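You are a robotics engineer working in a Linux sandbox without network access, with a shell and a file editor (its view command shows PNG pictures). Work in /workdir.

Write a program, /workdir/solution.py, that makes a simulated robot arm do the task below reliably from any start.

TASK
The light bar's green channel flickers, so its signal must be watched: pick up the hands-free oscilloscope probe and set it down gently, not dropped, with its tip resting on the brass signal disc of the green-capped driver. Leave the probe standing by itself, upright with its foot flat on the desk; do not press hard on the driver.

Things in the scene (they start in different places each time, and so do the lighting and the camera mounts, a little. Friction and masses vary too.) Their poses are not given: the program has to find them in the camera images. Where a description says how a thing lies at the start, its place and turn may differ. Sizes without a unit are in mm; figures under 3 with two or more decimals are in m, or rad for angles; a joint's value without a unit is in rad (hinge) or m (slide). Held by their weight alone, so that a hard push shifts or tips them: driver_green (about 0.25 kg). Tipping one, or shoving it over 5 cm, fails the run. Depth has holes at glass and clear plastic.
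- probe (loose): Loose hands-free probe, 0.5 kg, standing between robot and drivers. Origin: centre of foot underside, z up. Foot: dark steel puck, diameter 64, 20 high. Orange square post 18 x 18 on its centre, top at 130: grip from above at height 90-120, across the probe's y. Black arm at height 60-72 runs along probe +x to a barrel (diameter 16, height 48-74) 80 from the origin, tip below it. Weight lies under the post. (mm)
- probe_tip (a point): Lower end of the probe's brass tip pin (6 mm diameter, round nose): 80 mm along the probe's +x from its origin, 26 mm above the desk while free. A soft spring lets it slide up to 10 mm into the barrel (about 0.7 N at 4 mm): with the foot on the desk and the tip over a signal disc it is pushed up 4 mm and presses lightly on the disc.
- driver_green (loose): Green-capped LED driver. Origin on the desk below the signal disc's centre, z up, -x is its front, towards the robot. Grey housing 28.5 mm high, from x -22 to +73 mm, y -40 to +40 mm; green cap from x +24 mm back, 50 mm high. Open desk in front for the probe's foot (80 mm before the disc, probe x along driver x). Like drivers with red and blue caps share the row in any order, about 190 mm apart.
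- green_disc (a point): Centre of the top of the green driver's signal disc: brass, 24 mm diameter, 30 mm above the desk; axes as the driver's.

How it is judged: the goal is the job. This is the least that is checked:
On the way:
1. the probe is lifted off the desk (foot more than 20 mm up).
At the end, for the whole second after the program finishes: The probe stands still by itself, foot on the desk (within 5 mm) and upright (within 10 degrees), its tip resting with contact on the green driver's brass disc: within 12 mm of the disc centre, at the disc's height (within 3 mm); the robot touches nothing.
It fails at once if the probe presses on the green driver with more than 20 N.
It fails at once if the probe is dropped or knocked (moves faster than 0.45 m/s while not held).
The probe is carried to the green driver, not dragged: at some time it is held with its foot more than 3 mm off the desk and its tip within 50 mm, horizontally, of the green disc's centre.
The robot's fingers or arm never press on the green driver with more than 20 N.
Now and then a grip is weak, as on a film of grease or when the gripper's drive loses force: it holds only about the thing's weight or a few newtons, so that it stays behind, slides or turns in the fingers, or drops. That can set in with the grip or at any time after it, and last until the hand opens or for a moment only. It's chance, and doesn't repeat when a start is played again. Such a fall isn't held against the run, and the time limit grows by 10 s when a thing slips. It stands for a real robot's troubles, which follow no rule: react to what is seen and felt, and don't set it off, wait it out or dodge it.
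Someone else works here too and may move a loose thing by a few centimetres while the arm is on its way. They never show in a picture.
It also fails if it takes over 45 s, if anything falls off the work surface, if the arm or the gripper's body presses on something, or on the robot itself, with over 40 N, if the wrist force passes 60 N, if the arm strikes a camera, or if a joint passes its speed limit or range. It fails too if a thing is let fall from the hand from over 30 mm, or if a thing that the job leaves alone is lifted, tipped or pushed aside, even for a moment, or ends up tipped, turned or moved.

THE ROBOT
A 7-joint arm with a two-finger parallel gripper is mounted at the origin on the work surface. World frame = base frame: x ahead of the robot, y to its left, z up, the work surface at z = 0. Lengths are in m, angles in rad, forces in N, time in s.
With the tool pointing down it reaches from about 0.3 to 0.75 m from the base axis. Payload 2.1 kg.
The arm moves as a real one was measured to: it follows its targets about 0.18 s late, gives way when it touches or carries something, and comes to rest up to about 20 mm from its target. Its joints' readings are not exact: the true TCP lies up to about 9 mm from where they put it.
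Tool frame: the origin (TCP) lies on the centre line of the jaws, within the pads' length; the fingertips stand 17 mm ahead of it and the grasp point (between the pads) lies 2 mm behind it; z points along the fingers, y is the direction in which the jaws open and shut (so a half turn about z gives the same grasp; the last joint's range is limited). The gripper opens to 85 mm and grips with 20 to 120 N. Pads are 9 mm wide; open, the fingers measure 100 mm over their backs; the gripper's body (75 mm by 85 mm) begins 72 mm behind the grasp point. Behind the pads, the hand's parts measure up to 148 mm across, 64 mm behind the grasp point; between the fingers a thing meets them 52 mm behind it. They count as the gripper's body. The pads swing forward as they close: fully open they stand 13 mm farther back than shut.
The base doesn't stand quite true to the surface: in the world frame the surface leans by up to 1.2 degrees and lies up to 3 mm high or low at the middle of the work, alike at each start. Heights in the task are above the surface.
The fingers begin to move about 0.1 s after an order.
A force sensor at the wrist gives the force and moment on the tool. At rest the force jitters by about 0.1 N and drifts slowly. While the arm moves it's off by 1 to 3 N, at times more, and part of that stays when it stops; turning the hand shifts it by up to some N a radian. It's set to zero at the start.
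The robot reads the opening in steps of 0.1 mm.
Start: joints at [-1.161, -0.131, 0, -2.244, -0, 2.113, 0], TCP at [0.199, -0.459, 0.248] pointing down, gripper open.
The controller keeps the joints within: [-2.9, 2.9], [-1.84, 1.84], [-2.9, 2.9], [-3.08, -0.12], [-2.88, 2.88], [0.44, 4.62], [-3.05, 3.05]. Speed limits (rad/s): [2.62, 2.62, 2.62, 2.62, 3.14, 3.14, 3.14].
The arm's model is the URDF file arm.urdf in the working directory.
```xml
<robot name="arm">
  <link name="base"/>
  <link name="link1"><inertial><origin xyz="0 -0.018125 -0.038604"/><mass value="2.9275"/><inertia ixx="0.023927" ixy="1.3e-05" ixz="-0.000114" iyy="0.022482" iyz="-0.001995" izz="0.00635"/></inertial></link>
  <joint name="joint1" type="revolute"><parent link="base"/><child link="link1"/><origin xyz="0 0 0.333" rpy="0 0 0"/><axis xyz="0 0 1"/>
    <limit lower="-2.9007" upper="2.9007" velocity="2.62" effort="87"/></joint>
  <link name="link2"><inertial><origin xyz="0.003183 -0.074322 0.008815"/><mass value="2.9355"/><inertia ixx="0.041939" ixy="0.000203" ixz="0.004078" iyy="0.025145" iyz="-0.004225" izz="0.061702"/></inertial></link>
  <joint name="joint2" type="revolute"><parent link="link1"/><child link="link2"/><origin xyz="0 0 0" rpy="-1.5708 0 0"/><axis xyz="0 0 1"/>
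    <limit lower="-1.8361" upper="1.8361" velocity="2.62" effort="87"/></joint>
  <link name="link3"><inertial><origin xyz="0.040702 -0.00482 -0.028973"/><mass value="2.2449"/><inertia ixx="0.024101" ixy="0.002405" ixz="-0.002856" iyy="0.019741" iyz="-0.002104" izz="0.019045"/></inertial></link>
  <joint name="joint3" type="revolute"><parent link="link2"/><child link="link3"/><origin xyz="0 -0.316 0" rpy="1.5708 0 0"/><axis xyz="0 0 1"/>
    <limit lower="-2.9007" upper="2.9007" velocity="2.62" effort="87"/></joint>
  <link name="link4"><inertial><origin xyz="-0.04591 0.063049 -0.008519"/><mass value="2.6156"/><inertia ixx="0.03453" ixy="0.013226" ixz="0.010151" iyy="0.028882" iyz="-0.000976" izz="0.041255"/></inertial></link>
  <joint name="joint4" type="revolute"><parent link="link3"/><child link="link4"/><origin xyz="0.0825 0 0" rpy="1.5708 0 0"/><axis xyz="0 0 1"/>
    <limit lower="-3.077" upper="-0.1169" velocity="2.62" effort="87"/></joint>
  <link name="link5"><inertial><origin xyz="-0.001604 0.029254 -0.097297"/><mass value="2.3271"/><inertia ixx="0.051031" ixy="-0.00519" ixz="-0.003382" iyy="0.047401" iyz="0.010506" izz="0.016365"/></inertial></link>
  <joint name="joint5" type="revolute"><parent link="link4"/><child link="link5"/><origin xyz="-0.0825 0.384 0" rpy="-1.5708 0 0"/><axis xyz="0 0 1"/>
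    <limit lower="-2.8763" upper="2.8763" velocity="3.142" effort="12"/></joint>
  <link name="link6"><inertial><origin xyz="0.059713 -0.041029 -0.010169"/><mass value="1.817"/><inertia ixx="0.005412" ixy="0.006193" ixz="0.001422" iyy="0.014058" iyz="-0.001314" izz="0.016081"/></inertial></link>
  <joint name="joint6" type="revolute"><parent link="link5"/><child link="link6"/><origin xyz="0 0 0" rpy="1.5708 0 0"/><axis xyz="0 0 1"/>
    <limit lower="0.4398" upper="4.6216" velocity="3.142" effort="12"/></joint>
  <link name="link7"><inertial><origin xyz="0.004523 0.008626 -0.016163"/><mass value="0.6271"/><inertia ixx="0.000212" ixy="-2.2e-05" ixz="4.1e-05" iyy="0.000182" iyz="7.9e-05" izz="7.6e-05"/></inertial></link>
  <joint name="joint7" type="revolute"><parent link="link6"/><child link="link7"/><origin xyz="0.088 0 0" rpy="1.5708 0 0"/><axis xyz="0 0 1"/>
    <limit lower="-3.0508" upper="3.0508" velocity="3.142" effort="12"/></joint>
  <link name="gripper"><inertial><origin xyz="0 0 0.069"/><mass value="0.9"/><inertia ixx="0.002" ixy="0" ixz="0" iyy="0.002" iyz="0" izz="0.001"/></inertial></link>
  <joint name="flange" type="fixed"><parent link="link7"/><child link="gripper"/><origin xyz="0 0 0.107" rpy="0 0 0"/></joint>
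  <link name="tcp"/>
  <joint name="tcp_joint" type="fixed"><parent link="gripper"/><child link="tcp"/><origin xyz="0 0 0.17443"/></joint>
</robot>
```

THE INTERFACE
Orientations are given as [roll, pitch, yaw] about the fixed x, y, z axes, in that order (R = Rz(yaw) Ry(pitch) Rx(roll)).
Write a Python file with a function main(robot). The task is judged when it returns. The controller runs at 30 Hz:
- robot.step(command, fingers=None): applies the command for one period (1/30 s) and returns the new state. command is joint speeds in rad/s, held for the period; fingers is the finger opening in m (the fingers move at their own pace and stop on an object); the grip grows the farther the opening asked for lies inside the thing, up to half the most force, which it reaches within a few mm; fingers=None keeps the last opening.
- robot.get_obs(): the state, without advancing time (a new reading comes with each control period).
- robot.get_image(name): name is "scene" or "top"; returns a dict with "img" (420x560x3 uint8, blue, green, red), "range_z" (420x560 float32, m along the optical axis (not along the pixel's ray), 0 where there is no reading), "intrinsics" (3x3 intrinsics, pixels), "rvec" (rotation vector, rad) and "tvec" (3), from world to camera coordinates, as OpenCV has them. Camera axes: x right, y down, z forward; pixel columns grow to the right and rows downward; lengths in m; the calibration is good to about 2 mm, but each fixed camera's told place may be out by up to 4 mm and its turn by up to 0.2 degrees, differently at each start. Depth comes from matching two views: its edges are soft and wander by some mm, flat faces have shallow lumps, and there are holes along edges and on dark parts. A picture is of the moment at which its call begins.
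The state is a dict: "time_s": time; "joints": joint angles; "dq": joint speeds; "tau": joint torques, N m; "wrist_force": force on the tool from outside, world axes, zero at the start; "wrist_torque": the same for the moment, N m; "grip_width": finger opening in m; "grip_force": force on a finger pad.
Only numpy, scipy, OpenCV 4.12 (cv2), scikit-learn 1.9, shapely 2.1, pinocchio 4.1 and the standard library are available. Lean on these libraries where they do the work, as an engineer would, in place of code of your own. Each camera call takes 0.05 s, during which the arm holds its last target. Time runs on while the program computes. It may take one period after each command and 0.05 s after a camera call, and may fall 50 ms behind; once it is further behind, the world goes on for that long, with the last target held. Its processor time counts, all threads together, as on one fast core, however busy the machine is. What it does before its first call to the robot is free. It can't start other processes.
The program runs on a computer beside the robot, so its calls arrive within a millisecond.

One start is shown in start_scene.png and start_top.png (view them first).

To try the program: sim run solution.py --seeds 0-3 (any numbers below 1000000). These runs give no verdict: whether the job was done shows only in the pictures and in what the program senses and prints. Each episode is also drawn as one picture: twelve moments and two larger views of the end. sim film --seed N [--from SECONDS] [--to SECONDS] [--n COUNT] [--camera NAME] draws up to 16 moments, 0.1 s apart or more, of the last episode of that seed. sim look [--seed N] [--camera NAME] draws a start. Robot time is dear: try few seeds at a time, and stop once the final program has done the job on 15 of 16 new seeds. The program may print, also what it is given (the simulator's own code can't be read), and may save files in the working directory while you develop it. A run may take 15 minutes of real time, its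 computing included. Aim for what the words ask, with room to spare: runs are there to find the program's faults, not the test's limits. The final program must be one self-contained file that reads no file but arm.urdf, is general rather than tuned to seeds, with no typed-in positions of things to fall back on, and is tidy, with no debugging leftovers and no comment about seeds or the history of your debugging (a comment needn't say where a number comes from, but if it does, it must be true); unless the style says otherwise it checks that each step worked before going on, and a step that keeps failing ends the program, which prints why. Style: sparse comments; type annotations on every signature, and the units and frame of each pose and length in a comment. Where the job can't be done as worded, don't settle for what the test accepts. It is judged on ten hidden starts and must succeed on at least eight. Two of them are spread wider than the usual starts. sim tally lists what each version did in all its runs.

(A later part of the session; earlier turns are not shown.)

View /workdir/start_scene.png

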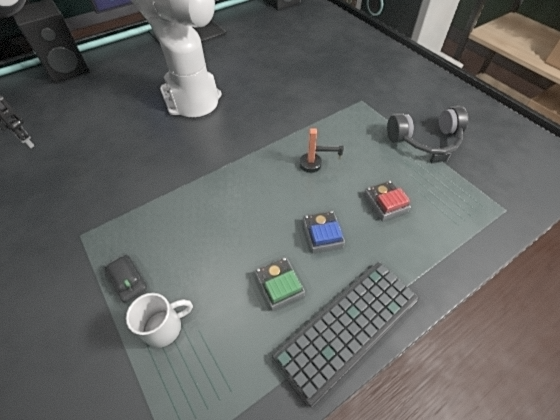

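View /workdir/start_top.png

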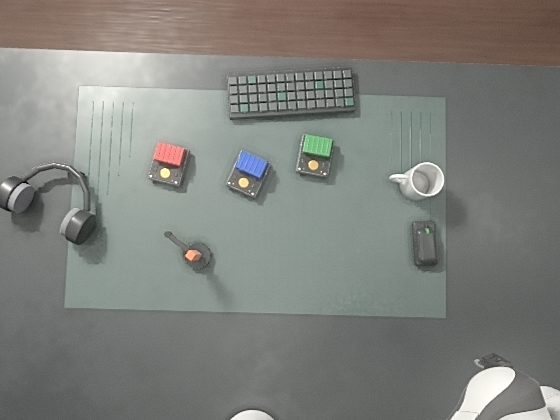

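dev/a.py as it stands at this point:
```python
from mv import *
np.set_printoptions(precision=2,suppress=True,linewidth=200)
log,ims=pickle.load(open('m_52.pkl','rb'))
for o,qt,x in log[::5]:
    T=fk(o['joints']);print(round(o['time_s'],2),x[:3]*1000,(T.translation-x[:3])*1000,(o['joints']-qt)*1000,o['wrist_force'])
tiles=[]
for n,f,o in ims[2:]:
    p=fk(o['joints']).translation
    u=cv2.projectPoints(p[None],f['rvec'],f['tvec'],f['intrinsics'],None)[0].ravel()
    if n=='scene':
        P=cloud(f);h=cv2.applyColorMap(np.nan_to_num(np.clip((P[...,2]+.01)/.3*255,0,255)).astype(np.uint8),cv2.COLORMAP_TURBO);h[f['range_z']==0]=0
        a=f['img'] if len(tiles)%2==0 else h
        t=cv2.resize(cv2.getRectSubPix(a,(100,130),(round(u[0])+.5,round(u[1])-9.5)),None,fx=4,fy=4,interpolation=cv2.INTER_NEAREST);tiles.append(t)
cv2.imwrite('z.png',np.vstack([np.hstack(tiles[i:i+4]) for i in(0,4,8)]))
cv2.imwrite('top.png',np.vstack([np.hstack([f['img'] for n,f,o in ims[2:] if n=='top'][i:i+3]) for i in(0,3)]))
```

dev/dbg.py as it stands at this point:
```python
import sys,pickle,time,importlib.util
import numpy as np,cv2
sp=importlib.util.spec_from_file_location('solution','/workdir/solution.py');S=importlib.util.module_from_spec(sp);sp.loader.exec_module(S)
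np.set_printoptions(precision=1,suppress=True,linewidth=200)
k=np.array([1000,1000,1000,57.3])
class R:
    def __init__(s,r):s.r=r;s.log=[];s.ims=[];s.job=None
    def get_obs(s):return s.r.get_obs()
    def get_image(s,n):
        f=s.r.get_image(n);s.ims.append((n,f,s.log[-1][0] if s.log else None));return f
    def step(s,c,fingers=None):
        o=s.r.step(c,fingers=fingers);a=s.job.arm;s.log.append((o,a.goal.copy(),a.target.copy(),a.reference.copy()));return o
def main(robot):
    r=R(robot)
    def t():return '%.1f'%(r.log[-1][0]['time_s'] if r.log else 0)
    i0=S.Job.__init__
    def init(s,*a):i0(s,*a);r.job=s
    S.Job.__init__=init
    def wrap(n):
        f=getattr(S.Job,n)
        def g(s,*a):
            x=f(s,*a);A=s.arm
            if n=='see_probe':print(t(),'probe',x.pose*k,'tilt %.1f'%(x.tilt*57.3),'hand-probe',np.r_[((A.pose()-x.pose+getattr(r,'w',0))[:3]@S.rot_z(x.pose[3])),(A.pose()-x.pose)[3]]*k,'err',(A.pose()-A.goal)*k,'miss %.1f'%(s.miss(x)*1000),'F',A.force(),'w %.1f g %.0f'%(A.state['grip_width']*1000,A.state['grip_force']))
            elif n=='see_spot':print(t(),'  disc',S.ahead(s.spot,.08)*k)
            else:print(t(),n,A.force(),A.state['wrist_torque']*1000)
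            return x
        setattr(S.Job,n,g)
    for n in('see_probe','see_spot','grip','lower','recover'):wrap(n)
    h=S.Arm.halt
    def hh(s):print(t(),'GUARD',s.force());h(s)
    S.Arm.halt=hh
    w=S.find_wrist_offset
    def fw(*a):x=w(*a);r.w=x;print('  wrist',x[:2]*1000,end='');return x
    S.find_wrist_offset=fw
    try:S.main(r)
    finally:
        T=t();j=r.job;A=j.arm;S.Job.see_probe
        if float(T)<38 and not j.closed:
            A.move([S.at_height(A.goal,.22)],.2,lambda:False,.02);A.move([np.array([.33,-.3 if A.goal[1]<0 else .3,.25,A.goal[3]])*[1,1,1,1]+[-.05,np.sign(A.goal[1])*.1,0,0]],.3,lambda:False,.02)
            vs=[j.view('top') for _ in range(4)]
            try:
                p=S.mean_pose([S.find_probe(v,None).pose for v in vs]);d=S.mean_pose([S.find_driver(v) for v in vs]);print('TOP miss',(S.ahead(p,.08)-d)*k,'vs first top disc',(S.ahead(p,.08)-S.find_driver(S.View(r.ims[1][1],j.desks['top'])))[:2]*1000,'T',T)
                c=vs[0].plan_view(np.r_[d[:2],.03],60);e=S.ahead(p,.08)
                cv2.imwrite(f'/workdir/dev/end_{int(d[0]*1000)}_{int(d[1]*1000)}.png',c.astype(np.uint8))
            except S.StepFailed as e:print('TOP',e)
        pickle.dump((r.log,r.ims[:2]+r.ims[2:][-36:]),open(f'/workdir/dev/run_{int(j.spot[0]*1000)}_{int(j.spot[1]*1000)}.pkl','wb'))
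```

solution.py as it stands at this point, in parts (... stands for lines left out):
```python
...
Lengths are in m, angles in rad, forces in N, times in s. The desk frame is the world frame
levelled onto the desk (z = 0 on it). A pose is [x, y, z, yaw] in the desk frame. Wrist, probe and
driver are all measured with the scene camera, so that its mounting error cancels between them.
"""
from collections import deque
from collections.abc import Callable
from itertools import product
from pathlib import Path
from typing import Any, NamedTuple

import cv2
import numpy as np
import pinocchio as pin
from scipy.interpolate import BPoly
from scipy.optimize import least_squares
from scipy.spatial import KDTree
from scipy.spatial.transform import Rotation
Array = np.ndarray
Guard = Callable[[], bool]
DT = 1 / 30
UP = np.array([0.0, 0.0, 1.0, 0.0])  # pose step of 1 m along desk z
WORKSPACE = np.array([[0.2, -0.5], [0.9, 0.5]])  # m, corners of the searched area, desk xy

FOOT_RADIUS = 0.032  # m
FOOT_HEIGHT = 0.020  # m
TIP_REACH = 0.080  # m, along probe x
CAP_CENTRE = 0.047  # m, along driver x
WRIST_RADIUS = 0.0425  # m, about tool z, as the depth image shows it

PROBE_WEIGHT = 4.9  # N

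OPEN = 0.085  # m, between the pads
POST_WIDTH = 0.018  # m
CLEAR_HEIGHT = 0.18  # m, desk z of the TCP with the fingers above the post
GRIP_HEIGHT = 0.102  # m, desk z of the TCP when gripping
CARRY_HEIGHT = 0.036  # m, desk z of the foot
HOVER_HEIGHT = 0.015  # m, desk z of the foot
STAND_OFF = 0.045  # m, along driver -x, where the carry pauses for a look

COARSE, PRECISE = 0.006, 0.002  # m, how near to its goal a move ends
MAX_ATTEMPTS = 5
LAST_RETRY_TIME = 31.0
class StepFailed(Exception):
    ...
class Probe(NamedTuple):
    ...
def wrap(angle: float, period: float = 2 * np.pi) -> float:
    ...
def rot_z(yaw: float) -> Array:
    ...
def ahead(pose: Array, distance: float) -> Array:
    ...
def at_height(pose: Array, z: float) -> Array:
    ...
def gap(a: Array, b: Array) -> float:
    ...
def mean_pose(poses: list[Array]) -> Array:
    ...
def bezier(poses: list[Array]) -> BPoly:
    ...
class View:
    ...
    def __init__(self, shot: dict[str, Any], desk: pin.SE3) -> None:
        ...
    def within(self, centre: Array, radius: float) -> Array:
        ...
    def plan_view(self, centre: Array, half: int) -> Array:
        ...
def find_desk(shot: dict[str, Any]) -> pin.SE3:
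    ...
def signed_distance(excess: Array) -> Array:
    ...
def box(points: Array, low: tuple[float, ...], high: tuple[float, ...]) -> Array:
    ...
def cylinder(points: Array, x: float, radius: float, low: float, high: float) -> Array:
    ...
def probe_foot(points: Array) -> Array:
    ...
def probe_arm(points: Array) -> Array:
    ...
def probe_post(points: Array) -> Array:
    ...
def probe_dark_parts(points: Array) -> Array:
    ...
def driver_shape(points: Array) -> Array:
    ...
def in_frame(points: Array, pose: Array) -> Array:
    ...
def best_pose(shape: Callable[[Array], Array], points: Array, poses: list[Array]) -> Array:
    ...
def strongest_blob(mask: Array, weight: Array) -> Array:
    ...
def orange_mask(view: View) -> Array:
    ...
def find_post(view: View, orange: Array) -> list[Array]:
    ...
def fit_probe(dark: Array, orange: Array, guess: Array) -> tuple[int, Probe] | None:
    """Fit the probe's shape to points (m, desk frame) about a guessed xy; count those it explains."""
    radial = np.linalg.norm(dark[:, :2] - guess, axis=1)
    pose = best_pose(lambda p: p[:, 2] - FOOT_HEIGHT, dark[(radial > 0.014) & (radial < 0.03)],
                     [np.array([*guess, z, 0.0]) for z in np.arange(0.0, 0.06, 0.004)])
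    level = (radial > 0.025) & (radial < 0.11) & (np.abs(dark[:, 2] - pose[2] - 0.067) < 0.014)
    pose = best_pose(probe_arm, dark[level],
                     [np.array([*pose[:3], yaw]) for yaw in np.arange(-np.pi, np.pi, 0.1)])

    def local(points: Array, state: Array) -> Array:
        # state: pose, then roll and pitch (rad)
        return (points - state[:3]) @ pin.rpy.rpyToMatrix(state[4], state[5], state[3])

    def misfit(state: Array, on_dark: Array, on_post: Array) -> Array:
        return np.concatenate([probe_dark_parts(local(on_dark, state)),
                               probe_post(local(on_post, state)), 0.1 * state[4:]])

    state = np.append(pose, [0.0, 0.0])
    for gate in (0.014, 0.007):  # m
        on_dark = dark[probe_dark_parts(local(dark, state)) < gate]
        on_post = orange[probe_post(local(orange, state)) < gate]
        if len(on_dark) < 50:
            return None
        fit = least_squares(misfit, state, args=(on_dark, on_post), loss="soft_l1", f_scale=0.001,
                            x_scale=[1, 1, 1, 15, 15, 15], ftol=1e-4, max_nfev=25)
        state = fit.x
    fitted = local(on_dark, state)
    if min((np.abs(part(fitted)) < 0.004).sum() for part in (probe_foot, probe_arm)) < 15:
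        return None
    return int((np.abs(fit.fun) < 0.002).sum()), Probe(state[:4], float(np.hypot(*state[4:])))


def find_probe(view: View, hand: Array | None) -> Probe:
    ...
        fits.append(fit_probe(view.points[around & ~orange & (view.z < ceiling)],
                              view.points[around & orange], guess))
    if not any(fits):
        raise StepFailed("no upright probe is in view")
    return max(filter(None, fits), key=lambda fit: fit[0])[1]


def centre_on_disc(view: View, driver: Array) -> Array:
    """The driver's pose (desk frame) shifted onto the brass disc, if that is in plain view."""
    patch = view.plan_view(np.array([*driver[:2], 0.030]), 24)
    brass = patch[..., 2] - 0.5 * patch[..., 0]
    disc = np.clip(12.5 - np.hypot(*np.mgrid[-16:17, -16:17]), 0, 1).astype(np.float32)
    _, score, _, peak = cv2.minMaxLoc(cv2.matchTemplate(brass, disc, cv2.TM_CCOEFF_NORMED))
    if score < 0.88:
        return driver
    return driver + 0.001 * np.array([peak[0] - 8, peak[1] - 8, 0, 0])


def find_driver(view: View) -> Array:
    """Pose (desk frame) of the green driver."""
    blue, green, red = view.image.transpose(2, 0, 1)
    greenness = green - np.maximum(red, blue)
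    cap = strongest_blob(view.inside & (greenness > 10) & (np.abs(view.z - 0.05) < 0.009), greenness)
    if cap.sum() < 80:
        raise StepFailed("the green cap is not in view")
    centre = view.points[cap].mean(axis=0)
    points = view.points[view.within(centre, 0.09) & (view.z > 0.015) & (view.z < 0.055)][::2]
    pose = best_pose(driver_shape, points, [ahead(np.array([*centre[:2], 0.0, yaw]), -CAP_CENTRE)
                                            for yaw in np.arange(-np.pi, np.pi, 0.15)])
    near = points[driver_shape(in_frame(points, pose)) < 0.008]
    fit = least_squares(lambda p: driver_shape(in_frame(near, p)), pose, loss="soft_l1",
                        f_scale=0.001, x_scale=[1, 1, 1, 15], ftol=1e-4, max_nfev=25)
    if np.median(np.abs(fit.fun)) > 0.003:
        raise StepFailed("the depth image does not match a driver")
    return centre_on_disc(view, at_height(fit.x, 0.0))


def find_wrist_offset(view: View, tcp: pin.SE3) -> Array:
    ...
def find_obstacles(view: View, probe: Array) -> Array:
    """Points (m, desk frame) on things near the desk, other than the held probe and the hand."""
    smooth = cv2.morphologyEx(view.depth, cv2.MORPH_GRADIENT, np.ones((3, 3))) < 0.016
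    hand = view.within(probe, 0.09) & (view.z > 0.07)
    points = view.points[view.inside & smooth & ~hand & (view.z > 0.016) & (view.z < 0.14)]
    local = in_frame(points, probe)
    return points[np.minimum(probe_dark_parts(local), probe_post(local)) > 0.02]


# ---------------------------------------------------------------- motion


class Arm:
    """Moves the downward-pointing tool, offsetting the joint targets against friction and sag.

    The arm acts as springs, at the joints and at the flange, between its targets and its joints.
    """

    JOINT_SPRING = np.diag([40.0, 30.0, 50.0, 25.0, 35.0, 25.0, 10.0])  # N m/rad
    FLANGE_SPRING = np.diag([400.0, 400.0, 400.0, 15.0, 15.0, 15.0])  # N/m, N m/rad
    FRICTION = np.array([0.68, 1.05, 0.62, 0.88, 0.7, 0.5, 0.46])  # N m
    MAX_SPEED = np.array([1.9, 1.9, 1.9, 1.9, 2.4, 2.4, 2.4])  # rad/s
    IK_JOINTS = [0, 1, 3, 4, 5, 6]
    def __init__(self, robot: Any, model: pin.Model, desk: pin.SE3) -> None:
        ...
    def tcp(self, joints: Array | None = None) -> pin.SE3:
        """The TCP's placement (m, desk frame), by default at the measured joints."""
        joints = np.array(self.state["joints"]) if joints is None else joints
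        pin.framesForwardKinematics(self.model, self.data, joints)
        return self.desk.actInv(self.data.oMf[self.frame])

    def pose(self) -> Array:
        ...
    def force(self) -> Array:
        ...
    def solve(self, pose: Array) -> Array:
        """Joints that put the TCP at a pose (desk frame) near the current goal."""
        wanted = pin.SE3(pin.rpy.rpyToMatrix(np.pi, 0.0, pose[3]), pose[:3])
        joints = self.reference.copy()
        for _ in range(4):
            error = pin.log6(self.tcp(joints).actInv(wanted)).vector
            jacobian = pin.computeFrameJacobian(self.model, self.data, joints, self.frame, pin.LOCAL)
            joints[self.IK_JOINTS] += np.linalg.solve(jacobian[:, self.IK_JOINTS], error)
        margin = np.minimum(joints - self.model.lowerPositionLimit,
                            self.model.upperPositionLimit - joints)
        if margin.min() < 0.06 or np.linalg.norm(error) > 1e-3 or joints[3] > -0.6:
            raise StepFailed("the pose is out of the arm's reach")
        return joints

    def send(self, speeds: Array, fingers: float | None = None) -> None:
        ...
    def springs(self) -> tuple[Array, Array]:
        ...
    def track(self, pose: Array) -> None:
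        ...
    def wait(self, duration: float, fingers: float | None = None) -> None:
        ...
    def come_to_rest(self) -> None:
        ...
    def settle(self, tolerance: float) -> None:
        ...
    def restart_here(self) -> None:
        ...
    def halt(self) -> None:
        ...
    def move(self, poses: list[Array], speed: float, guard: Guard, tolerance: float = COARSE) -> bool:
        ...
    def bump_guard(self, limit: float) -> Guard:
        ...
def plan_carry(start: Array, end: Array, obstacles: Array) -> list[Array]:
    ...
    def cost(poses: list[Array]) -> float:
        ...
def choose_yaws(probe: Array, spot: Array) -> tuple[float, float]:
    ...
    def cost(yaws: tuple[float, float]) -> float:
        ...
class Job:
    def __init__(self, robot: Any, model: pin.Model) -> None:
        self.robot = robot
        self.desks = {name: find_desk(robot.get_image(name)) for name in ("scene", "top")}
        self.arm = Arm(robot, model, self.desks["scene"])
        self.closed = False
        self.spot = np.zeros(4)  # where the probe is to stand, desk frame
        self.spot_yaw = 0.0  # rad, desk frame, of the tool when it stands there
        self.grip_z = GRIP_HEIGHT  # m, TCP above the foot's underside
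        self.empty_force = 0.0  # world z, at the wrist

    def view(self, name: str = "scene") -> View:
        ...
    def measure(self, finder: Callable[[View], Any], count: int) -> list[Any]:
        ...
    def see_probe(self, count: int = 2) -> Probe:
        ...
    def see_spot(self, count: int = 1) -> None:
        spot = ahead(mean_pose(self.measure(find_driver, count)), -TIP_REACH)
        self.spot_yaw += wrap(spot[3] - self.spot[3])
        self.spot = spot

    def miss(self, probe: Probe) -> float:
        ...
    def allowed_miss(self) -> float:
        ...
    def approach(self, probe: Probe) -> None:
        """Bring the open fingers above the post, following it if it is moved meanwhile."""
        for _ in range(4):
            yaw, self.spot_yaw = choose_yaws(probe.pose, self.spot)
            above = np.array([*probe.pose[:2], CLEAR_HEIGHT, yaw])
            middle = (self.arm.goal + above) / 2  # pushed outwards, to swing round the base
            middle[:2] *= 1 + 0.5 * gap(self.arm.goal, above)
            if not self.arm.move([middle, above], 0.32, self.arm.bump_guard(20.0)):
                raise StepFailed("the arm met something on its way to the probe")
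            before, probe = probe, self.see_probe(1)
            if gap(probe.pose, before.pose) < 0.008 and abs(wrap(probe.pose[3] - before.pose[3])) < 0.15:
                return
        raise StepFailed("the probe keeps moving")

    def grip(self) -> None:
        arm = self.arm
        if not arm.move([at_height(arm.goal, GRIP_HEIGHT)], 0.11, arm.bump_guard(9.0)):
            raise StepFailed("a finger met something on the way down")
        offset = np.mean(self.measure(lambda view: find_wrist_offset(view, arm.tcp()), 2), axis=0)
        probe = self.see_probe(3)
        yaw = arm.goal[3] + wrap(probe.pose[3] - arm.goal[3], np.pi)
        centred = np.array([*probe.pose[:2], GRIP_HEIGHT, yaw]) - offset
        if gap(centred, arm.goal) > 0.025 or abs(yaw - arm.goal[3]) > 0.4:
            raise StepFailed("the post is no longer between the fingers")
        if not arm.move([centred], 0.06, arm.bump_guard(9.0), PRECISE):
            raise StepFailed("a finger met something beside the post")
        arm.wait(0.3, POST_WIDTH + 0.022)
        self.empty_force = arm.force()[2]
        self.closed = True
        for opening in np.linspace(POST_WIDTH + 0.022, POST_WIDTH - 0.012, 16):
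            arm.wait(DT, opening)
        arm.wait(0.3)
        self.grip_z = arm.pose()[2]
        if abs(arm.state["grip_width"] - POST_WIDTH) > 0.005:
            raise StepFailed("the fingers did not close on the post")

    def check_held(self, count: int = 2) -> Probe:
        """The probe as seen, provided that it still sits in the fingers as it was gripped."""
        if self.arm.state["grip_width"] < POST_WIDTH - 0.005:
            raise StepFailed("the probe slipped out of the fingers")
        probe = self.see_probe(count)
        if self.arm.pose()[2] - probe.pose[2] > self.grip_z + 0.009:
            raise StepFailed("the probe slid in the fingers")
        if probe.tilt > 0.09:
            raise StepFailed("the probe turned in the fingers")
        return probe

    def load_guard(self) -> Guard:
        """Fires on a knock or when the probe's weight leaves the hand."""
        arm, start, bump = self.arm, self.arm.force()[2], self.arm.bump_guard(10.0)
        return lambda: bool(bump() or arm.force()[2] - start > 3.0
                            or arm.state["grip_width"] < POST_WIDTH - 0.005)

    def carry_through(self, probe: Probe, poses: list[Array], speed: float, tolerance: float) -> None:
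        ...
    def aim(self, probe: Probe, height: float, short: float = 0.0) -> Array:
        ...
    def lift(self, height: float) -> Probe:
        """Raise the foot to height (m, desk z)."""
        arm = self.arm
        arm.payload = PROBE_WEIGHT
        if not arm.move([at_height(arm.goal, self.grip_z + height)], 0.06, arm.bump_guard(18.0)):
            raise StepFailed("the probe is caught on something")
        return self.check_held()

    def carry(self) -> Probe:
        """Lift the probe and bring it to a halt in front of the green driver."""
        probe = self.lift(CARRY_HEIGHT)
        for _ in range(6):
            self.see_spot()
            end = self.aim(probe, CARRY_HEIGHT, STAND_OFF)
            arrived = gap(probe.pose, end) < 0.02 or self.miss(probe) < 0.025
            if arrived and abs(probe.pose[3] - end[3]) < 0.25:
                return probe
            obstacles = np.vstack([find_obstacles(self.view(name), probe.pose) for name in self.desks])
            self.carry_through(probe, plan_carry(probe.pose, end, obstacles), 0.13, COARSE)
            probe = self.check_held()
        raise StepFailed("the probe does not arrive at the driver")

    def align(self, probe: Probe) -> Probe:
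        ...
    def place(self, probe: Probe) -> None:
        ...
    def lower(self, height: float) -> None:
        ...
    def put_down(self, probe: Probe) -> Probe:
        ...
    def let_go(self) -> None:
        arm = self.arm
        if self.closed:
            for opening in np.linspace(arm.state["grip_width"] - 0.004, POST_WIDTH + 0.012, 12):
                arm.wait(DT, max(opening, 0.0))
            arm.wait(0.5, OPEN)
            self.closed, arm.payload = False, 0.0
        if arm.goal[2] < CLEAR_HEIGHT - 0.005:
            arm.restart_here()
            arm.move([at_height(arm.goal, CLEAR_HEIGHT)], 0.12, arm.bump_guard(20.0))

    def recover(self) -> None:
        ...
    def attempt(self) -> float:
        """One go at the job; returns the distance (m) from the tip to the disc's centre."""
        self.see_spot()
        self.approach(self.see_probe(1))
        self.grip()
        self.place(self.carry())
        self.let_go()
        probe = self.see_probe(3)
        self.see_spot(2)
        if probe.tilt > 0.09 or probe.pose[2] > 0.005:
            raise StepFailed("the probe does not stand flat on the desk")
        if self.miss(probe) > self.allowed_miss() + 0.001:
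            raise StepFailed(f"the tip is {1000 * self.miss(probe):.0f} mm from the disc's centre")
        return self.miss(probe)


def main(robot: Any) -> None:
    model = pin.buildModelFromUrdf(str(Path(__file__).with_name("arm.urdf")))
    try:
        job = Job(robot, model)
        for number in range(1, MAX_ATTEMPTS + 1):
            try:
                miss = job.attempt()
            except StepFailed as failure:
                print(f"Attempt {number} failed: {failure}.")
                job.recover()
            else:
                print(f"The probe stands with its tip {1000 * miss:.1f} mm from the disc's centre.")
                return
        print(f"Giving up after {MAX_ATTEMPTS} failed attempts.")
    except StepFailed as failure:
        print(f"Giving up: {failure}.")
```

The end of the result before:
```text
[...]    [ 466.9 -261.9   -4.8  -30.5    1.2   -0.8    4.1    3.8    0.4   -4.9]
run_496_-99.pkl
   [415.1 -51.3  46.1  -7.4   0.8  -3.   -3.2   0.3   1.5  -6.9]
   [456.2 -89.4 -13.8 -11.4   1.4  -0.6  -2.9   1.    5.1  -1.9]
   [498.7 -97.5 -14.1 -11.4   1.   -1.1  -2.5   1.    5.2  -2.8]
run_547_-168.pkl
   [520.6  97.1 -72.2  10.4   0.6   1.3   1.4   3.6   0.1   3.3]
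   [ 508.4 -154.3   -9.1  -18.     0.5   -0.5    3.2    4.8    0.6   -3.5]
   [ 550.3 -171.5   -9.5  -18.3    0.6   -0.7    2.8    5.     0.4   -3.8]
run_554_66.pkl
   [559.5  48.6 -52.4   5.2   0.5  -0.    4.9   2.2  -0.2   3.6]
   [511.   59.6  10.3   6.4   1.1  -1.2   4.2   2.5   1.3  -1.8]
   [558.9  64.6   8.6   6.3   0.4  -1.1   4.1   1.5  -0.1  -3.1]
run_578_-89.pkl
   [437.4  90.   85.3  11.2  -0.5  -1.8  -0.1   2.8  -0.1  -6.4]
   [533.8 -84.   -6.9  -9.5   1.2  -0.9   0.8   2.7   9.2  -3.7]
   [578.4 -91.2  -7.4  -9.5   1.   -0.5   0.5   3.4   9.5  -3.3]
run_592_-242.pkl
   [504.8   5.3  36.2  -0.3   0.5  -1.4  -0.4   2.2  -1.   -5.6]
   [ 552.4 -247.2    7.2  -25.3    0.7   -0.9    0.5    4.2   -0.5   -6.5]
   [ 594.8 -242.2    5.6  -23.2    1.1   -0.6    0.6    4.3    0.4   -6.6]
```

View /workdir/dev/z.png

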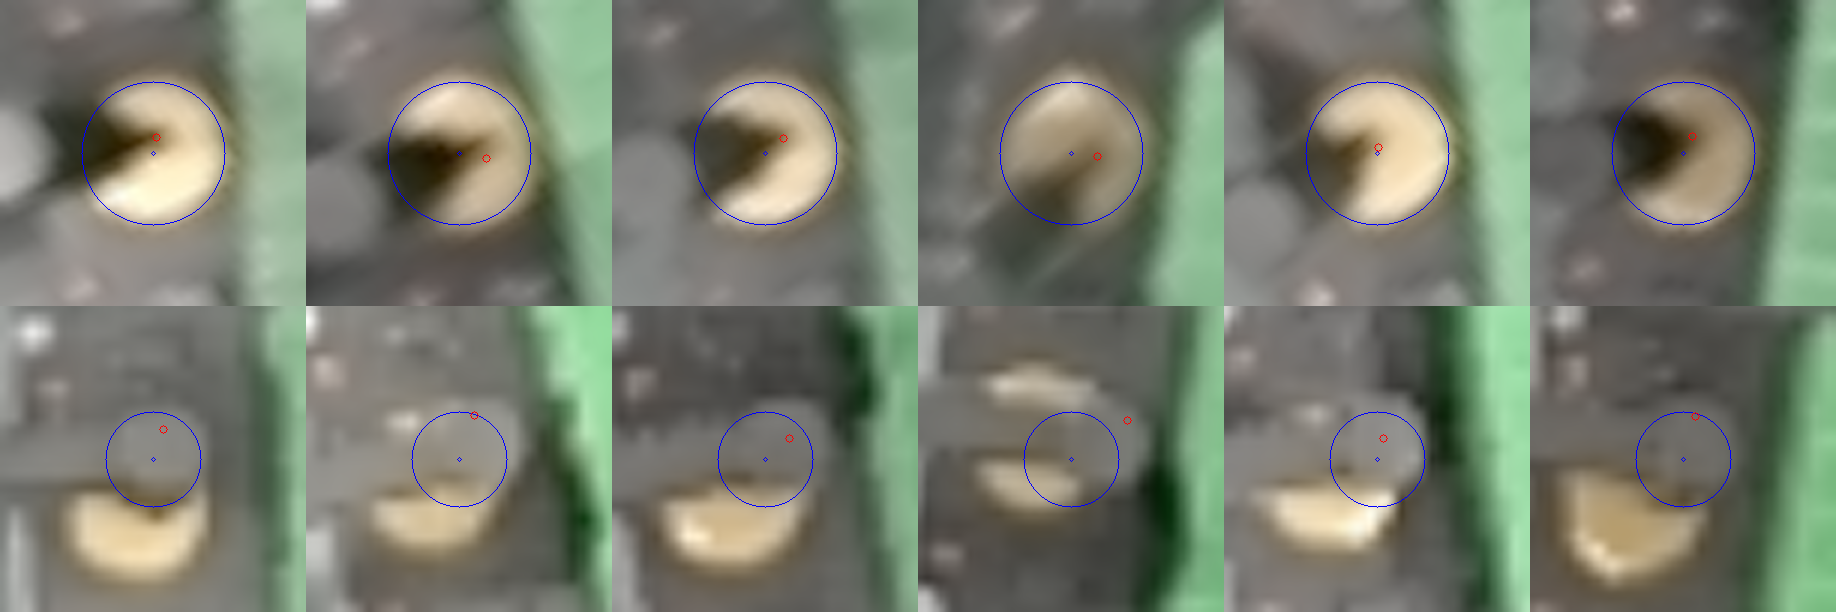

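```bash
cd /workdir; python3 - <<'E'
s=open('solution.py').read()
def rep(a,b,new):
    global s
    i=s.index(a);j=s.index(b,i);s=s[:i]+new+s[j:]
def sub(a,b):
    global s
    assert a in s,a
    s=s.replace(a,b)
sub("from pathlib import Path\n","");sub('str(Path(__file__).with_name("arm.urdf"))','"arm.urdf"')
sub("WRIST_RADIUS = 0.0425  # m, about tool z, as the depth image shows it\n\n","WRIST_RADIUS = 0.0425  # m, about tool z, as the depth image shows it\nWRIST_CENTRE = np.array([0.0, 0.0, -0.225])  # m, tool frame\n")
sub("PROBE_WEIGHT = 4.9  # N\n","PROBE_WEIGHT = 4.9  # N\nFIRM_GRIP = 38.0  # N, on a pad\nMAX_TILT = 0.09  # rad\n")
sub("probe.tilt > 0.09","probe.tilt > MAX_TILT")
sub("    MAX_SPEED = np","    LEAN = pin.rpy.rpyToMatrix(0.009, 0.017, 0.0)  # of the true tool from the model's, desk axes\n    MAX_SPEED = np")
sub("        return self.desk.actInv(self.data.oMf[self.frame])\n","""        tcp = self.desk.actInv(self.data.oMf[self.frame])
        rotation = self.LEAN @ tcp.rotation
        return pin.SE3(rotation, tcp.act(WRIST_CENTRE) - rotation @ WRIST_CENTRE)
""")
sub("        for _ in range(4):\n            error = pin.log6","        for _ in range(5):\n            error = pin.log6")
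sub('''def centre_on_disc(view: View, driver: Array) -> Array:
    """The driver's pose (desk frame) shifted onto the brass disc, if that is in plain view."""''','''def find_disc_shift(view: View, driver: Array) -> Array | None:
    """Pose step (desk frame) from a driver's pose to its brass disc, if that is in plain view."""''')
sub("        return driver\n    return driver + 0.001","        return None\n    return 0.001")
sub('''def find_driver(view: View) -> Array:
    """Pose (desk frame) of the green driver."""''','''def find_driver(view: View) -> Driver:''')
sub("    return centre_on_disc(view, at_height(fit.x, 0.0))","    return Driver(at_height(fit.x, 0.0), find_disc_shift(view, fit.x))")
sub("def wrap(",'''class Driver(NamedTuple):
    pose: Array  # below the disc's centre, desk frame, going by the depth image
    disc_shift: Array | None  # pose step (desk frame) to where the colour image shows the disc


def wrap(''')
sub("""        spot = ahead(mean_pose(self.measure(find_driver, count)), -TIP_REACH)
""","""        drivers = self.measure(find_driver, count)
        shifts = [driver.disc_shift for driver in drivers if driver.disc_shift is not None]
        if shifts:
            self.disc_shift = np.mean(shifts, axis=0)
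        spot = ahead(mean_pose([driver.pose for driver in drivers]) + self.disc_shift, -TIP_REACH)
""")
sub("        self.spot_yaw = 0.0","        self.disc_shift = np.zeros(4)  # the last one seen, desk frame\n        self.spot_yaw = 0.0")
sub("""        if abs(arm.state["grip_width"] - POST_WIDTH) > 0.005:
            raise StepFailed("the fingers did not close on the post")
""","""        if not self.grip_is_firm():
            raise StepFailed("the fingers have no firm hold on the post")

    def grip_is_firm(self) -> bool:
        state = self.arm.state
        return abs(state["grip_width"] - POST_WIDTH) < 0.005 and state["grip_force"] > FIRM_GRIP
""")
sub("""        if self.arm.state["grip_width"] < POST_WIDTH - 0.005:
            raise StepFailed("the probe slipped out of the fingers")""","""        if not self.grip_is_firm():
            raise StepFailed("the grip gave way")""")
sub("""        return lambda: bool(bump() or arm.force()[2] - start > 3.0
                            or arm.state["grip_width"] < POST_WIDTH - 0.005)""","""        return lambda: bool(bump() or arm.force()[2] - start > 3.0 or not self.grip_is_firm())""")
sub("on a knock or when the probe's weight leaves the hand","on a knock, a weak grip, or when the probe's weight leaves the hand")
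sub("""        if not arm.move([at_height(arm.goal, self.grip_z + height)], 0.06, arm.bump_guard(18.0)):
            raise StepFailed("the probe is caught on something")
""","""        caught = arm.bump_guard(18.0)
        if not arm.move([at_height(arm.goal, self.grip_z + height)], 0.06,
                        lambda: caught() or not self.grip_is_firm()):
            raise StepFailed("the probe is caught on something" if self.grip_is_firm()
                             else "the grip gave way")
""")
sub("obstacles), 0.13,","obstacles), 0.10,")
sub("GRIP_HEIGHT = 0.102","GRIP_HEIGHT = 0.099");sub("CARRY_HEIGHT = 0.036","CARRY_HEIGHT = 0.034")
sub("""            arm.move([at_height(arm.goal, CLEAR_HEIGHT)], 0.12, arm.bump_guard(20.0))
""","""            if not arm.move([at_height(arm.goal, CLEAR_HEIGHT)], 0.12, arm.bump_guard(20.0)):
                raise StepFailed("the open hand is caught on something")
""")
open('solution.py','w').write(s)
s=open('dev/dbg.py').read()
s=s.replace("S.find_driver(v) for","S.find_driver(v).pose for").replace("S.find_driver(S.View(r.ims[1][1],j.desks['top']))","S.find_driver(S.View(r.ims[1][1],j.desks['top'])).pose")
s=s.replace("    h=S.Arm.halt\n","""    pc=S.plan_carry
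    def plan(a,b,ob):
        x=pc(a,b,ob);P=S.bezier([a,*x])(np.linspace(0,1,30));tip=P[:,:2]+.08*np.c_[np.cos(P[:,3]),np.sin(P[:,3])]
        print('PLAN bows %.0f %.0f foot clear %.0f tip %.0f'%(S.gap(a,x[0])*1e3,S.gap(b,x[1])*1e3,S.KDTree(ob[:,:2]).query(P[:,:2])[0].min()*1e3-32,S.KDTree(ob[ob[:,2]>.038,:2]).query(tip)[0].min()*1e3));return x
    S.plan_carry=plan
    h=S.Arm.halt
""")
open('dev/dbg.py','w').write(s)
E
mv dev/run_* dev/old; sim run dev/dbg.py --seeds 12-19 > dev/o.txt; grep -v "  disc" dev/o.txt | sed 's/ err \[[^]]*\]//; s/  wrist \[[^]]*\]//g' | cut -c1-170
```

```text
seed 12: ran (19.92 s, 0.33 s of it while the program computed)
  peaks (forces smoothed over 0.04 s; joint_speed as a share of its limit): {'wrist_N': 4.9, 'joint_speed': 0.41}
  printed:
    0.0 probe [457.2 -47.5  -1.1 -13.4] tilt 0.7 hand-probe [-156.2 -458.2  255.8  -53.2] miss 68.0 F [ 0.1 -0.1 -0.1] w 85.4 g 0
    2.7 probe [457.1 -48.3  -1.7 -13.1] tilt 1.3 hand-probe [  1.3  -1.3 181.4  -0.3] miss 67.7 F [-0.1 -0.1 -0.1] w 85.4 g 0
    4.0 probe [456.8 -47.2  -1.3 -14.1] tilt 1.2 hand-probe [ 0.3  1.2 96.5  1. ] miss 67.9 F [-0.1  0.1 -0.6] w 85.4 g 0
    6.4 grip [ 0.5 -0.4 -0.2] [ 66.  -75.   -7.4]
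    7.5 probe [457.  -47.5  35.5 -13.2] tilt 1.0 hand-probe [  0.2  -0.1 100.4  -1. ] miss 68.2 F [ 0.  -0.3 -4. ] w 16.6 g 59
    PLAN bows 0 0 foot clear 73 tip 66
    8.8 probe [462.5 -93.3  34.6  -8.3] tilt 0.9 hand-probe [ -0.5  -1.  100.   -0.6] miss 45.3 F [-0.   0.1 -4.3] w 16.6 g 59
    10.8 probe [508.5 -99.   16.   -8. ] tilt 0.8 hand-probe [ -0.   -1.  100.1   0. ] miss 0.9 F [-0.  -0.1 -4.2] w 16.6 g 59
    13.1 lower [-1.3  0.3  1.4] [196.6 563.7  18.4]
    13.1 probe [509.4 -99.6  -0.7  -8.1] tilt 0.3 hand-probe [-0.1 -0.8 99.8  0.3] miss 1.7 F [-1.3  0.3  1.4] w 16.6 g 59
    15.3 probe [ 510.1 -100.3   -0.9   -8.9] tilt 0.9 hand-probe [  1.6  -0.3 185.8   1. ] miss 3.6 F [-0.4 -0.1  0.4] w 85.0 g 0
    The probe stands with its tip 3.5 mm from the disc's centre.
    TOP miss [ 4.1 -4.7 -1.2  2.8] vs first top disc [ 3.7 -2.7] T 15.3
seed 13: ran (24.07 s, 0.45 s of it while the program computed)
  peaks (forces smoothed over 0.04 s; joint_speed as a share of its limit): {'wrist_N': 5.53, 'joint_speed': 0.45}; upsets: ['probe was moved 32 mm at 1.8 s']
  printed:
    0.0 probe [476.2 114.6  -0.5  11.1] tilt 0.8 hand-probe [-381.9 -507.5  251.2  -77.7] miss 403.6 F [-0.1 -0.  -0.1] w 85.4 g 0
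    3.3 probe [458.   86.8  -0.7  12.8] tilt 1.1 hand-probe [ 24.9  21.2 180.8  -1.5] miss 384.6 F [ 0.3 -0.4  0.1] w 85.4 g 0
    4.2 probe [457.5  86.8  -0.9  12.6] tilt 0.8 hand-probe [  0.2  -4.8 181.9   0.4] miss 384.5 F [ 0.2 -0.3 -0.1] w 85.4 g 0
    5.4 probe [458.   86.9  -0.7  11.8] tilt 0.9 hand-probe [-1.5 -0.7 96.3  1.4] miss 383.4 F [ 0.4 -0.4 -0.3] w 85.4 g 0
    7.9 grip [ 1.1 -0.2 -0.8] [219.7 -84.9   0.2]
    9.0 probe [458.5  84.5  36.4  13.1] tilt 0.8 hand-probe [  0.4   1.9 100.5  -1.3] miss 382.7 F [ 0.2 -0.3 -4.7] w 16.6 g 59
    PLAN bows 0 0 foot clear 74 tip 72
    13.2 probe [ 535.4 -240.3   32.7   -6.6] tilt 0.6 hand-probe [ -2.   -2.6 102.   -1. ] miss 45.1 F [ 0.3 -0.3 -4.9] w 16.6 g 59
    15.1 probe [ 579.9 -249.8   16.3   -8.8] tilt 0.6 hand-probe [ -1.6  -3.6 101.9   0.9] miss 2.1 F [ 0.3 -0.3 -4.9] w 16.6 g 59
    17.5 lower [-0.6  0.5  0.2] [135.  486.8  -9.4]
    17.5 probe [ 580.2 -250.5   -0.8   -8.6] tilt 0.6 hand-probe [ -1.5  -2.9 101.5   0.7] miss 2.9 F [-0.6  0.5  0.2] w 16.6 g 59
    19.7 probe [ 581.4 -250.    -1.2   -9.4] tilt 0.8 hand-probe [  0.1  -4.2 187.1   1.4] miss 3.8 F [ 0.3 -0.2  0.4] w 85.0 g 0
    The probe stands with its tip 3.4 mm from the disc's centre.
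    TOP miss [ 4.3 -1.4 -1.4 -2.4] vs first top disc [ 2.2 -0.3] T 19.7
seed 14: ran (22.76 s, 0.33 s of it while the program computed)
  peaks (forces smoothed over 0.04 s; joint_speed as a share of its limit): {'wrist_N': 6.23, 'joint_speed': 0.4}
  printed:
    0.0 probe [493.4 -58.4  -1.1  -2.3] tilt 0.5 hand-probe [-278.2 -409.2  253.3  -64.2] miss 330.9 F [ 0.1  0.  -0. ] w 85.4 g 0
    2.9 probe [494.  -58.4  -1.5  -1.6] tilt 0.6 hand-probe [ -0.4  -2.4 180.4  -0.8] miss 329.9 F [-0.1  0.  -0. ] w 85.4 g 0
    4.2 probe [493.4 -59.2  -1.5  -1.5] tilt 0.5 hand-probe [-2.5  2.3 95.9 -0.7] miss 330.6 F [ 0.2  0.  -0.5] w 85.4 g 0
    6.7 grip [ 0.3 -0.2 -0.1] [-84.5  22.7  11.6]
    7.8 probe [493.1 -56.8  34.2  -1.1] tilt 0.9 hand-probe [ -0.4  -2.3 101.2  -0.3] miss 327.6 F [ 0.2  0.1 -5.5] w 16.6 g 59
    PLAN bows 0 0 foot clear 71 tip 71
    11.5 probe [442.9 234.6  34.7  14.6] tilt 1.3 hand-probe [ 3.2  1.8 99.5 -1.2] miss 50.4 F [ 0.1 -0.  -5.8] w 16.6 g 59
    13.6 probe [489.2 252.6  14.6  11.2] tilt 1.3 hand-probe [  3.9   1.  100.5  -0.7] miss 0.9 F [ 0.1 -0.1 -5.6] w 16.6 g 59
    15.7 lower [-0.8 -0.7 -0.5] [-73.3 428.3  10. ]
    15.7 probe [491.9 252.5  -1.4  11.6] tilt 0.8 hand-probe [  3.1   2.  101.   -1.1] miss 2.0 F [-0.8 -0.7 -0.5] w 16.6 g 59
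    18.5 probe [491.9 252.2  -1.8  11.4] tilt 0.3 hand-probe [  4.8   2.5 177.8  -0.9] miss 3.0 F [ 0.2 -0.1 -0.3] w 85.0 g 0
    The probe stands with its tip 2.7 mm from the disc's centre.
    TOP miss [ 1.  -3.6 -1.9  1.5] vs first top disc [ 0.4 -5. ] T 18.5
seed 15: ran (22.13 s, 0.23 s of it while the program computed)
  peaks (forces smoothed over 0.04 s; joint_speed as a share of its limit): {'wrist_N': 5.0, 'joint_speed': 0.4}
  printed:
    0.0 probe [ 451.3 -218.9   -0.7    1.4] tilt 0.7 hand-probe [-258.2 -230.8  254.4  -68. ] miss 259.5 F [ 0.1  0.1 -0. ] w 85.4 g 0
    2.7 probe [ 451.3 -219.5   -1.1    1.5] tilt 1.4 hand-probe [ -1.6  -2.1 182.3  -0.2] miss 260.1 F [-0.3 -0.1 -0. ] w 85.4 g 0
    3.9 probe [ 450.9 -219.3   -0.8    1.4] tilt 1.0 hand-probe [-2.2  0.1 97.  -0.2] miss 260.0 F [-0.4  0.1 -0.4] w 85.4 g 0
    6.8 grip [-1.   0.2  1.9] [-66.7 291.9 -11.2]
    7.8 probe [ 452.1 -219.    36.2    1.5] tilt 0.4 hand-probe [ -0.5  -0.8 100.8   0.1] miss 259.5 F [-0.3 -0.1 -4.1] w 16.6 g 59
    PLAN bows 0 0 foot clear 58 tip 60
    11.4 probe [429.4  66.2  37.9 -13.2] tilt 0.5 hand-probe [ 1.7  1.3 98.6  0.5] miss 47.1 F [-0.3 -0.3 -4.3] w 16.6 g 59
    13.0 probe [475.3  61.6  13.2 -13.8] tilt 1.0 hand-probe [ 1.8  0.4 99.8 -0.1] miss 1.2 F [-0.2 -0.1 -4.4] w 16.6 g 59
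    15.2 lower [-1.4 -0.1  1.1] [ 16.  482.9   3.8]
    15.2 probe [478.7  61.5  -1.2 -14.1] tilt 1.0 hand-probe [ 1.2  0.5 99.8  0.3] miss 2.3 F [-1.4 -0.1  1.1] w 16.6 g 59
    17.4 probe [479.1  60.5  -1.7 -14.4] tilt 0.7 hand-probe [  3.4   0.7 185.9   0.6] miss 2.5 F [-0.6 -0.3  0.7] w 85.0 g 0
    The probe stands with its tip 2.7 mm from the disc's centre.
    TOP miss [ 1.9 -1.7 -0.3  0.6] vs first top disc [ 2.3 -0.8] T 17.4
seed 16: ran (23.88 s, 0.13 s of it while the program computed)
  peaks (forces smoothed over 0.04 s; joint_speed as a share of its limit): {'wrist_N': 5.98, 'joint_speed': 0.46}; upsets: ['probe was moved 20 mm at 1.9 s']
  printed:
    0.0 probe [479.6 166.5  -0.1  -0.8] tilt 0.8 hand-probe [-271.7 -626.9  256.7  -65.7] miss 325.8 F [0. 0. 0.] w 85.4 g 0
    3.4 probe [500.8 162.6  -0.5  -0.3] tilt 1.0 hand-probe [-20.    2.7 180.7  -0.6] miss 316.8 F [0.3 0.2 0. ] w 85.4 g 0
    4.2 probe [500.1 163.7  -0.6   0.1] tilt 1.8 hand-probe [  1.9  -3.2 179.4  -0.4] miss 318.5 F [ 0.4  0.2 -0.2] w 85.4 g 0
    5.5 probe [499.9 162.3  -0.1   0.4] tilt 0.7 hand-probe [ 0.3  5.1 95.3 -0.4] miss 317.6 F [ 0.4  0.1 -0.4] w 85.4 g 0
    7.9 grip [ 1.1  0.3 -0.7] [ 258.7 -109.1   10.5]
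    8.9 probe [499.1 160.7  35.2  -0.4] tilt 0.9 hand-probe [ 0.6  1.4 99.   0.9] miss 315.2 F [ 0.7  0.2 -5. ] w 16.6 g 58
    PLAN bows 0 0 foot clear 37 tip 34
    12.6 probe [ 536.7 -129.1   31.3   -5.6] tilt 0.6 hand-probe [ -1.4  -1.8 100.7   1.6] miss 45.2 F [ 0.3  0.4 -5.3] w 16.6 g 58
    14.5 probe [ 582.6 -136.    16.    -5.9] tilt 0.4 hand-probe [ -1.3  -1.5 100.8   1.5] miss 0.9 F [ 0.3  0.3 -5.4] w 16.6 g 58
    16.7 lower [-0.5  0.4 -0.4] [ 44.5 449.6 -13.2]
    16.7 probe [ 583.  -136.1   -0.1   -6.1] tilt 0.5 hand-probe [ -1.2  -1.4 100.1   1.6] miss 0.6 F [-0.5  0.4 -0.4] w 16.6 g 59
    19.4 probe [ 582.9 -136.1   -0.9   -7.4] tilt 1.1 hand-probe [  0.5  -1.4 176.2   2.9] miss 2.2 F [ 0.5  0.3 -0.1] w 85.0 g 0
    The probe stands with its tip 2.5 mm from the disc's centre.
    TOP miss [ 3.6 -4.2 -2.1 -1.1] vs first top disc [ 2.5 -2.7] T 19.4
seed 17: ran (21.22 s, 0.15 s of it while the program computed)
  peaks (forces smoothed over 0.04 s; joint_speed as a share of its limit): {'wrist_N': 4.99, 'joint_speed': 0.47}
  printed:
    0.0 probe [458.7 166.   -1.1  18.1] tilt 1.6 hand-probe [-440.5 -511.   251.9  -84.7] miss 113.9 F [-0.1 -0.1 -0.1] w 85.4 g 0
    3.5 probe [457.5 166.4  -0.6  17.2] tilt 1.6 hand-probe [  2.   -2.1 180.8   0.8] miss 113.4 F [-0.3 -0.4  0.1] w 85.4 g 0
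    4.7 probe [458.7 165.9  -0.8  18.2] tilt 1.5 hand-probe [-0.7 -2.  96.3  0. ] miss 113.9 F [-0.2 -0.2 -0.4] w 85.4 g 0
    7.5 grip [-0.8 -1.   3.4] [-31.6 389.6   6.1]
    8.5 probe [460.7 164.1  35.6  17.6] tilt 1.4 hand-probe [ -1.3   1.5 101.    0.5] miss 110.7 F [-0.4 -0.2 -4.3] w 16.6 g 58
    PLAN bows 0 0 foot clear 61 tip 63
    10.1 probe [447.   91.4  36.2  -4.7] tilt 1.1 hand-probe [ -1.   -0.3 100.2   0.8] miss 45.9 F [-0.2 -0.1 -4.3] w 16.6 g 59
    12.3 probe [495.1  90.3  16.   -4.3] tilt 1.3 hand-probe [ -1.5  -2.8 100.3   1.1] miss 2.3 F [-0.1 -0.2 -4.4] w 16.6 g 58
    14.4 lower [-1.3 -0.6  1. ] [-57.5 574.2  -0.1]
    14.4 probe [495.4  90.5  -0.7  -4.5] tilt 0.9 hand-probe [ -1.9  -2.4 100.4   1.4] miss 2.0 F [-1.3 -0.6  1. ] w 16.6 g 59
    16.6 probe [496.1  91.   -0.9  -5.4] tilt 0.8 hand-probe [ -0.5  -2.3 184.5   2.2] miss 2.1 F [-0.4 -0.   0.5] w 85.0 g 0
    The probe stands with its tip 1.9 mm from the disc's centre.
    TOP miss [ 1.3 -1.2 -0.7 -0.4] vs first top disc [1.2 0.4] T 16.6
seed 18: ran (22.31 s, 0.33 s of it while the program computed)
  peaks (forces smoothed over 0.04 s; joint_speed as a share of its limit): {'wrist_N': 6.12, 'joint_speed': 0.43}; upsets: ['probe was moved 35 mm at 2.0 s']
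  printed:
    0.0 probe [513.4 102.4  -0.1   0.2] tilt 0.7 hand-probe [-316.4 -557.6  254.3  -66.8] miss 122.2 F [ 0.   0.  -0.1] w 85.4 g 0
    3.2 probe [543.7 119.1  -0.8  -0.8] tilt 0.7 hand-probe [-29.  -18.7 180.6   1. ] miss 147.0 F [ 0.2 -0.6  0.1] w 85.4 g 0
    4.1 probe [543.9 118.1  -1.6  -1.7] tilt 1.0 hand-probe [  0.7   0.5 179.4   1.2] miss 145.0 F [ 0.2 -0.4 -0.2] w 85.4 g 0
    5.3 probe [544.2 118.5  -0.7  -0.8] tilt 0.7 hand-probe [ 1.   2.  95.4  0.3] miss 146.5 F [ 0.2 -0.6 -0.4] w 85.4 g 0
    7.8 grip [ 0.9 -0.4 -0.7] [ 198.9 -142.5   -3. ]
    8.9 probe [543.6 118.2  34.7  -1.7] tilt 0.7 hand-probe [-0.  -0.6 99.1  1. ] miss 145.0 F [ 0.3 -0.4 -5.2] w 16.6 g 59
    PLAN bows 0 0 foot clear 41 tip 46
    11.1 probe [438.7  10.2  33.4 -12.3] tilt 0.4 hand-probe [-0.6 -1.  99.7  0.8] miss 46.4 F [ 0.3 -0.4 -5.5] w 16.6 g 59
    13.0 probe [486.    5.1  14.9 -13.6] tilt 0.8 hand-probe [ -1.1  -2.2 100.    0.6] miss 2.0 F [ 0.3 -0.6 -5.5] w 16.6 g 59
    15.1 lower [-1.2 -0.4 -0.1] [  5.9 587.9  18.9]
    15.1 probe [485.8   5.1  -1.3 -13.5] tilt 0.9 hand-probe [-0.5 -2.  99.9  0.5] miss 2.1 F [-1.2 -0.4 -0.1] w 16.6 g 59
    17.4 probe [486.4   4.6  -1.2 -13.6] tilt 0.5 hand-probe [  2.4  -1.1 187.    0.4] miss 2.0 F [ 0.  -0.5  0.4] w 85.0 g 0
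    The probe stands with its tip 2.3 mm from the disc's centre.
    TOP miss [ 2.5 -1.4 -1.9 -2.1] vs first top disc [ 2.7 -1. ] T 17.4
seed 19: ran (20.5 s, 0.3 s of it while the program computed)
  peaks (forces smoothed over 0.04 s; joint_speed as a share of its limit): {'wrist_N': 5.51, 'joint_speed': 0.44}
  printed:
    0.0 probe [461.5  60.6  -1.5 -28.7] tilt 1.7 hand-probe [  17.1 -580.3  250.5  -37.9] miss 126.6 F [ 0.1 -0.1  0. ] w 85.4 g 0
    3.1 probe [461.6  61.8  -1.6 -30.3] tilt 0.9 hand-probe [  2.2  -2.  181.1   1.5] miss 128.0 F [-0.   0.1  0.1] w 85.4 g 0
    4.3 probe [461.7  61.6  -1.2 -29.6] tilt 0.9 hand-probe [-1.1 -0.9 96.3  1. ] miss 126.9 F [-0.1  0.2 -0.5] w 85.4 g 0
    6.8 grip [ 0.3  0.  -0.5] [ 159.  -100.5   -2. ]
    7.8 probe [461.7  60.1  35.8 -28.4] tilt 0.2 hand-probe [  0.3   0.8 101.1  -1.3] miss 126.4 F [-0.1 -0.  -4.9] w 16.6 g 59
    PLAN bows 0 0 foot clear 74 tip 72
    9.5 probe [507.4 134.9  32.6 -13. ] tilt 0.8 hand-probe [  0.5  -1.  101.2  -0.8] miss 46.8 F [-0.1  0.  -5.1] w 16.6 g 59
    11.3 probe [551.7 118.9  15.5 -11. ] tilt 0.9 hand-probe [  0.7  -1.2 101.5  -1.8] miss 1.6 F [ 0.1  0.2 -4.9] w 16.6 g 59
    13.6 lower [-1.3 -0.3  0.1] [  8.3 464.   18.3]
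    13.6 probe [553.  118.5  -1.2 -10.7] tilt 0.3 hand-probe [  0.5  -0.7 102.   -2. ] miss 2.3 F [-1.3 -0.3  0.1] w 16.6 g 59
    15.8 probe [553.5 119.2  -1.3 -11.2] tilt 0.6 hand-probe [  2.9  -1.2 186.8  -1.6] miss 2.1 F [-0.   0.   0.2] w 85.0 g 0
    The probe stands with its tip 2.0 mm from the disc's centre.
    TOP miss [ 0.1 -2.  -1.5 -1.2] vs first top disc [ 0.1 -1.6] T 15.8
seed 12 drawn, picture: /workdir/pics/film_28_12.png
seed 13 drawn, picture: /workdir/pics/film_28_13.png
seed 14 drawn, picture: /workdir/pics/film_28_14.png
seed 15 drawn, picture: /workdir/pics/film_28_15.png
seed 16 drawn, picture: /workdir/pics/film_28_16.png
seed 17 drawn, picture: /workdir/pics/film_28_17.png
seed 18 drawn, picture: /workdir/pics/film_28_18.png
seed 19 drawn, picture: /workdir/pics/film_28_19.png
8 run
```

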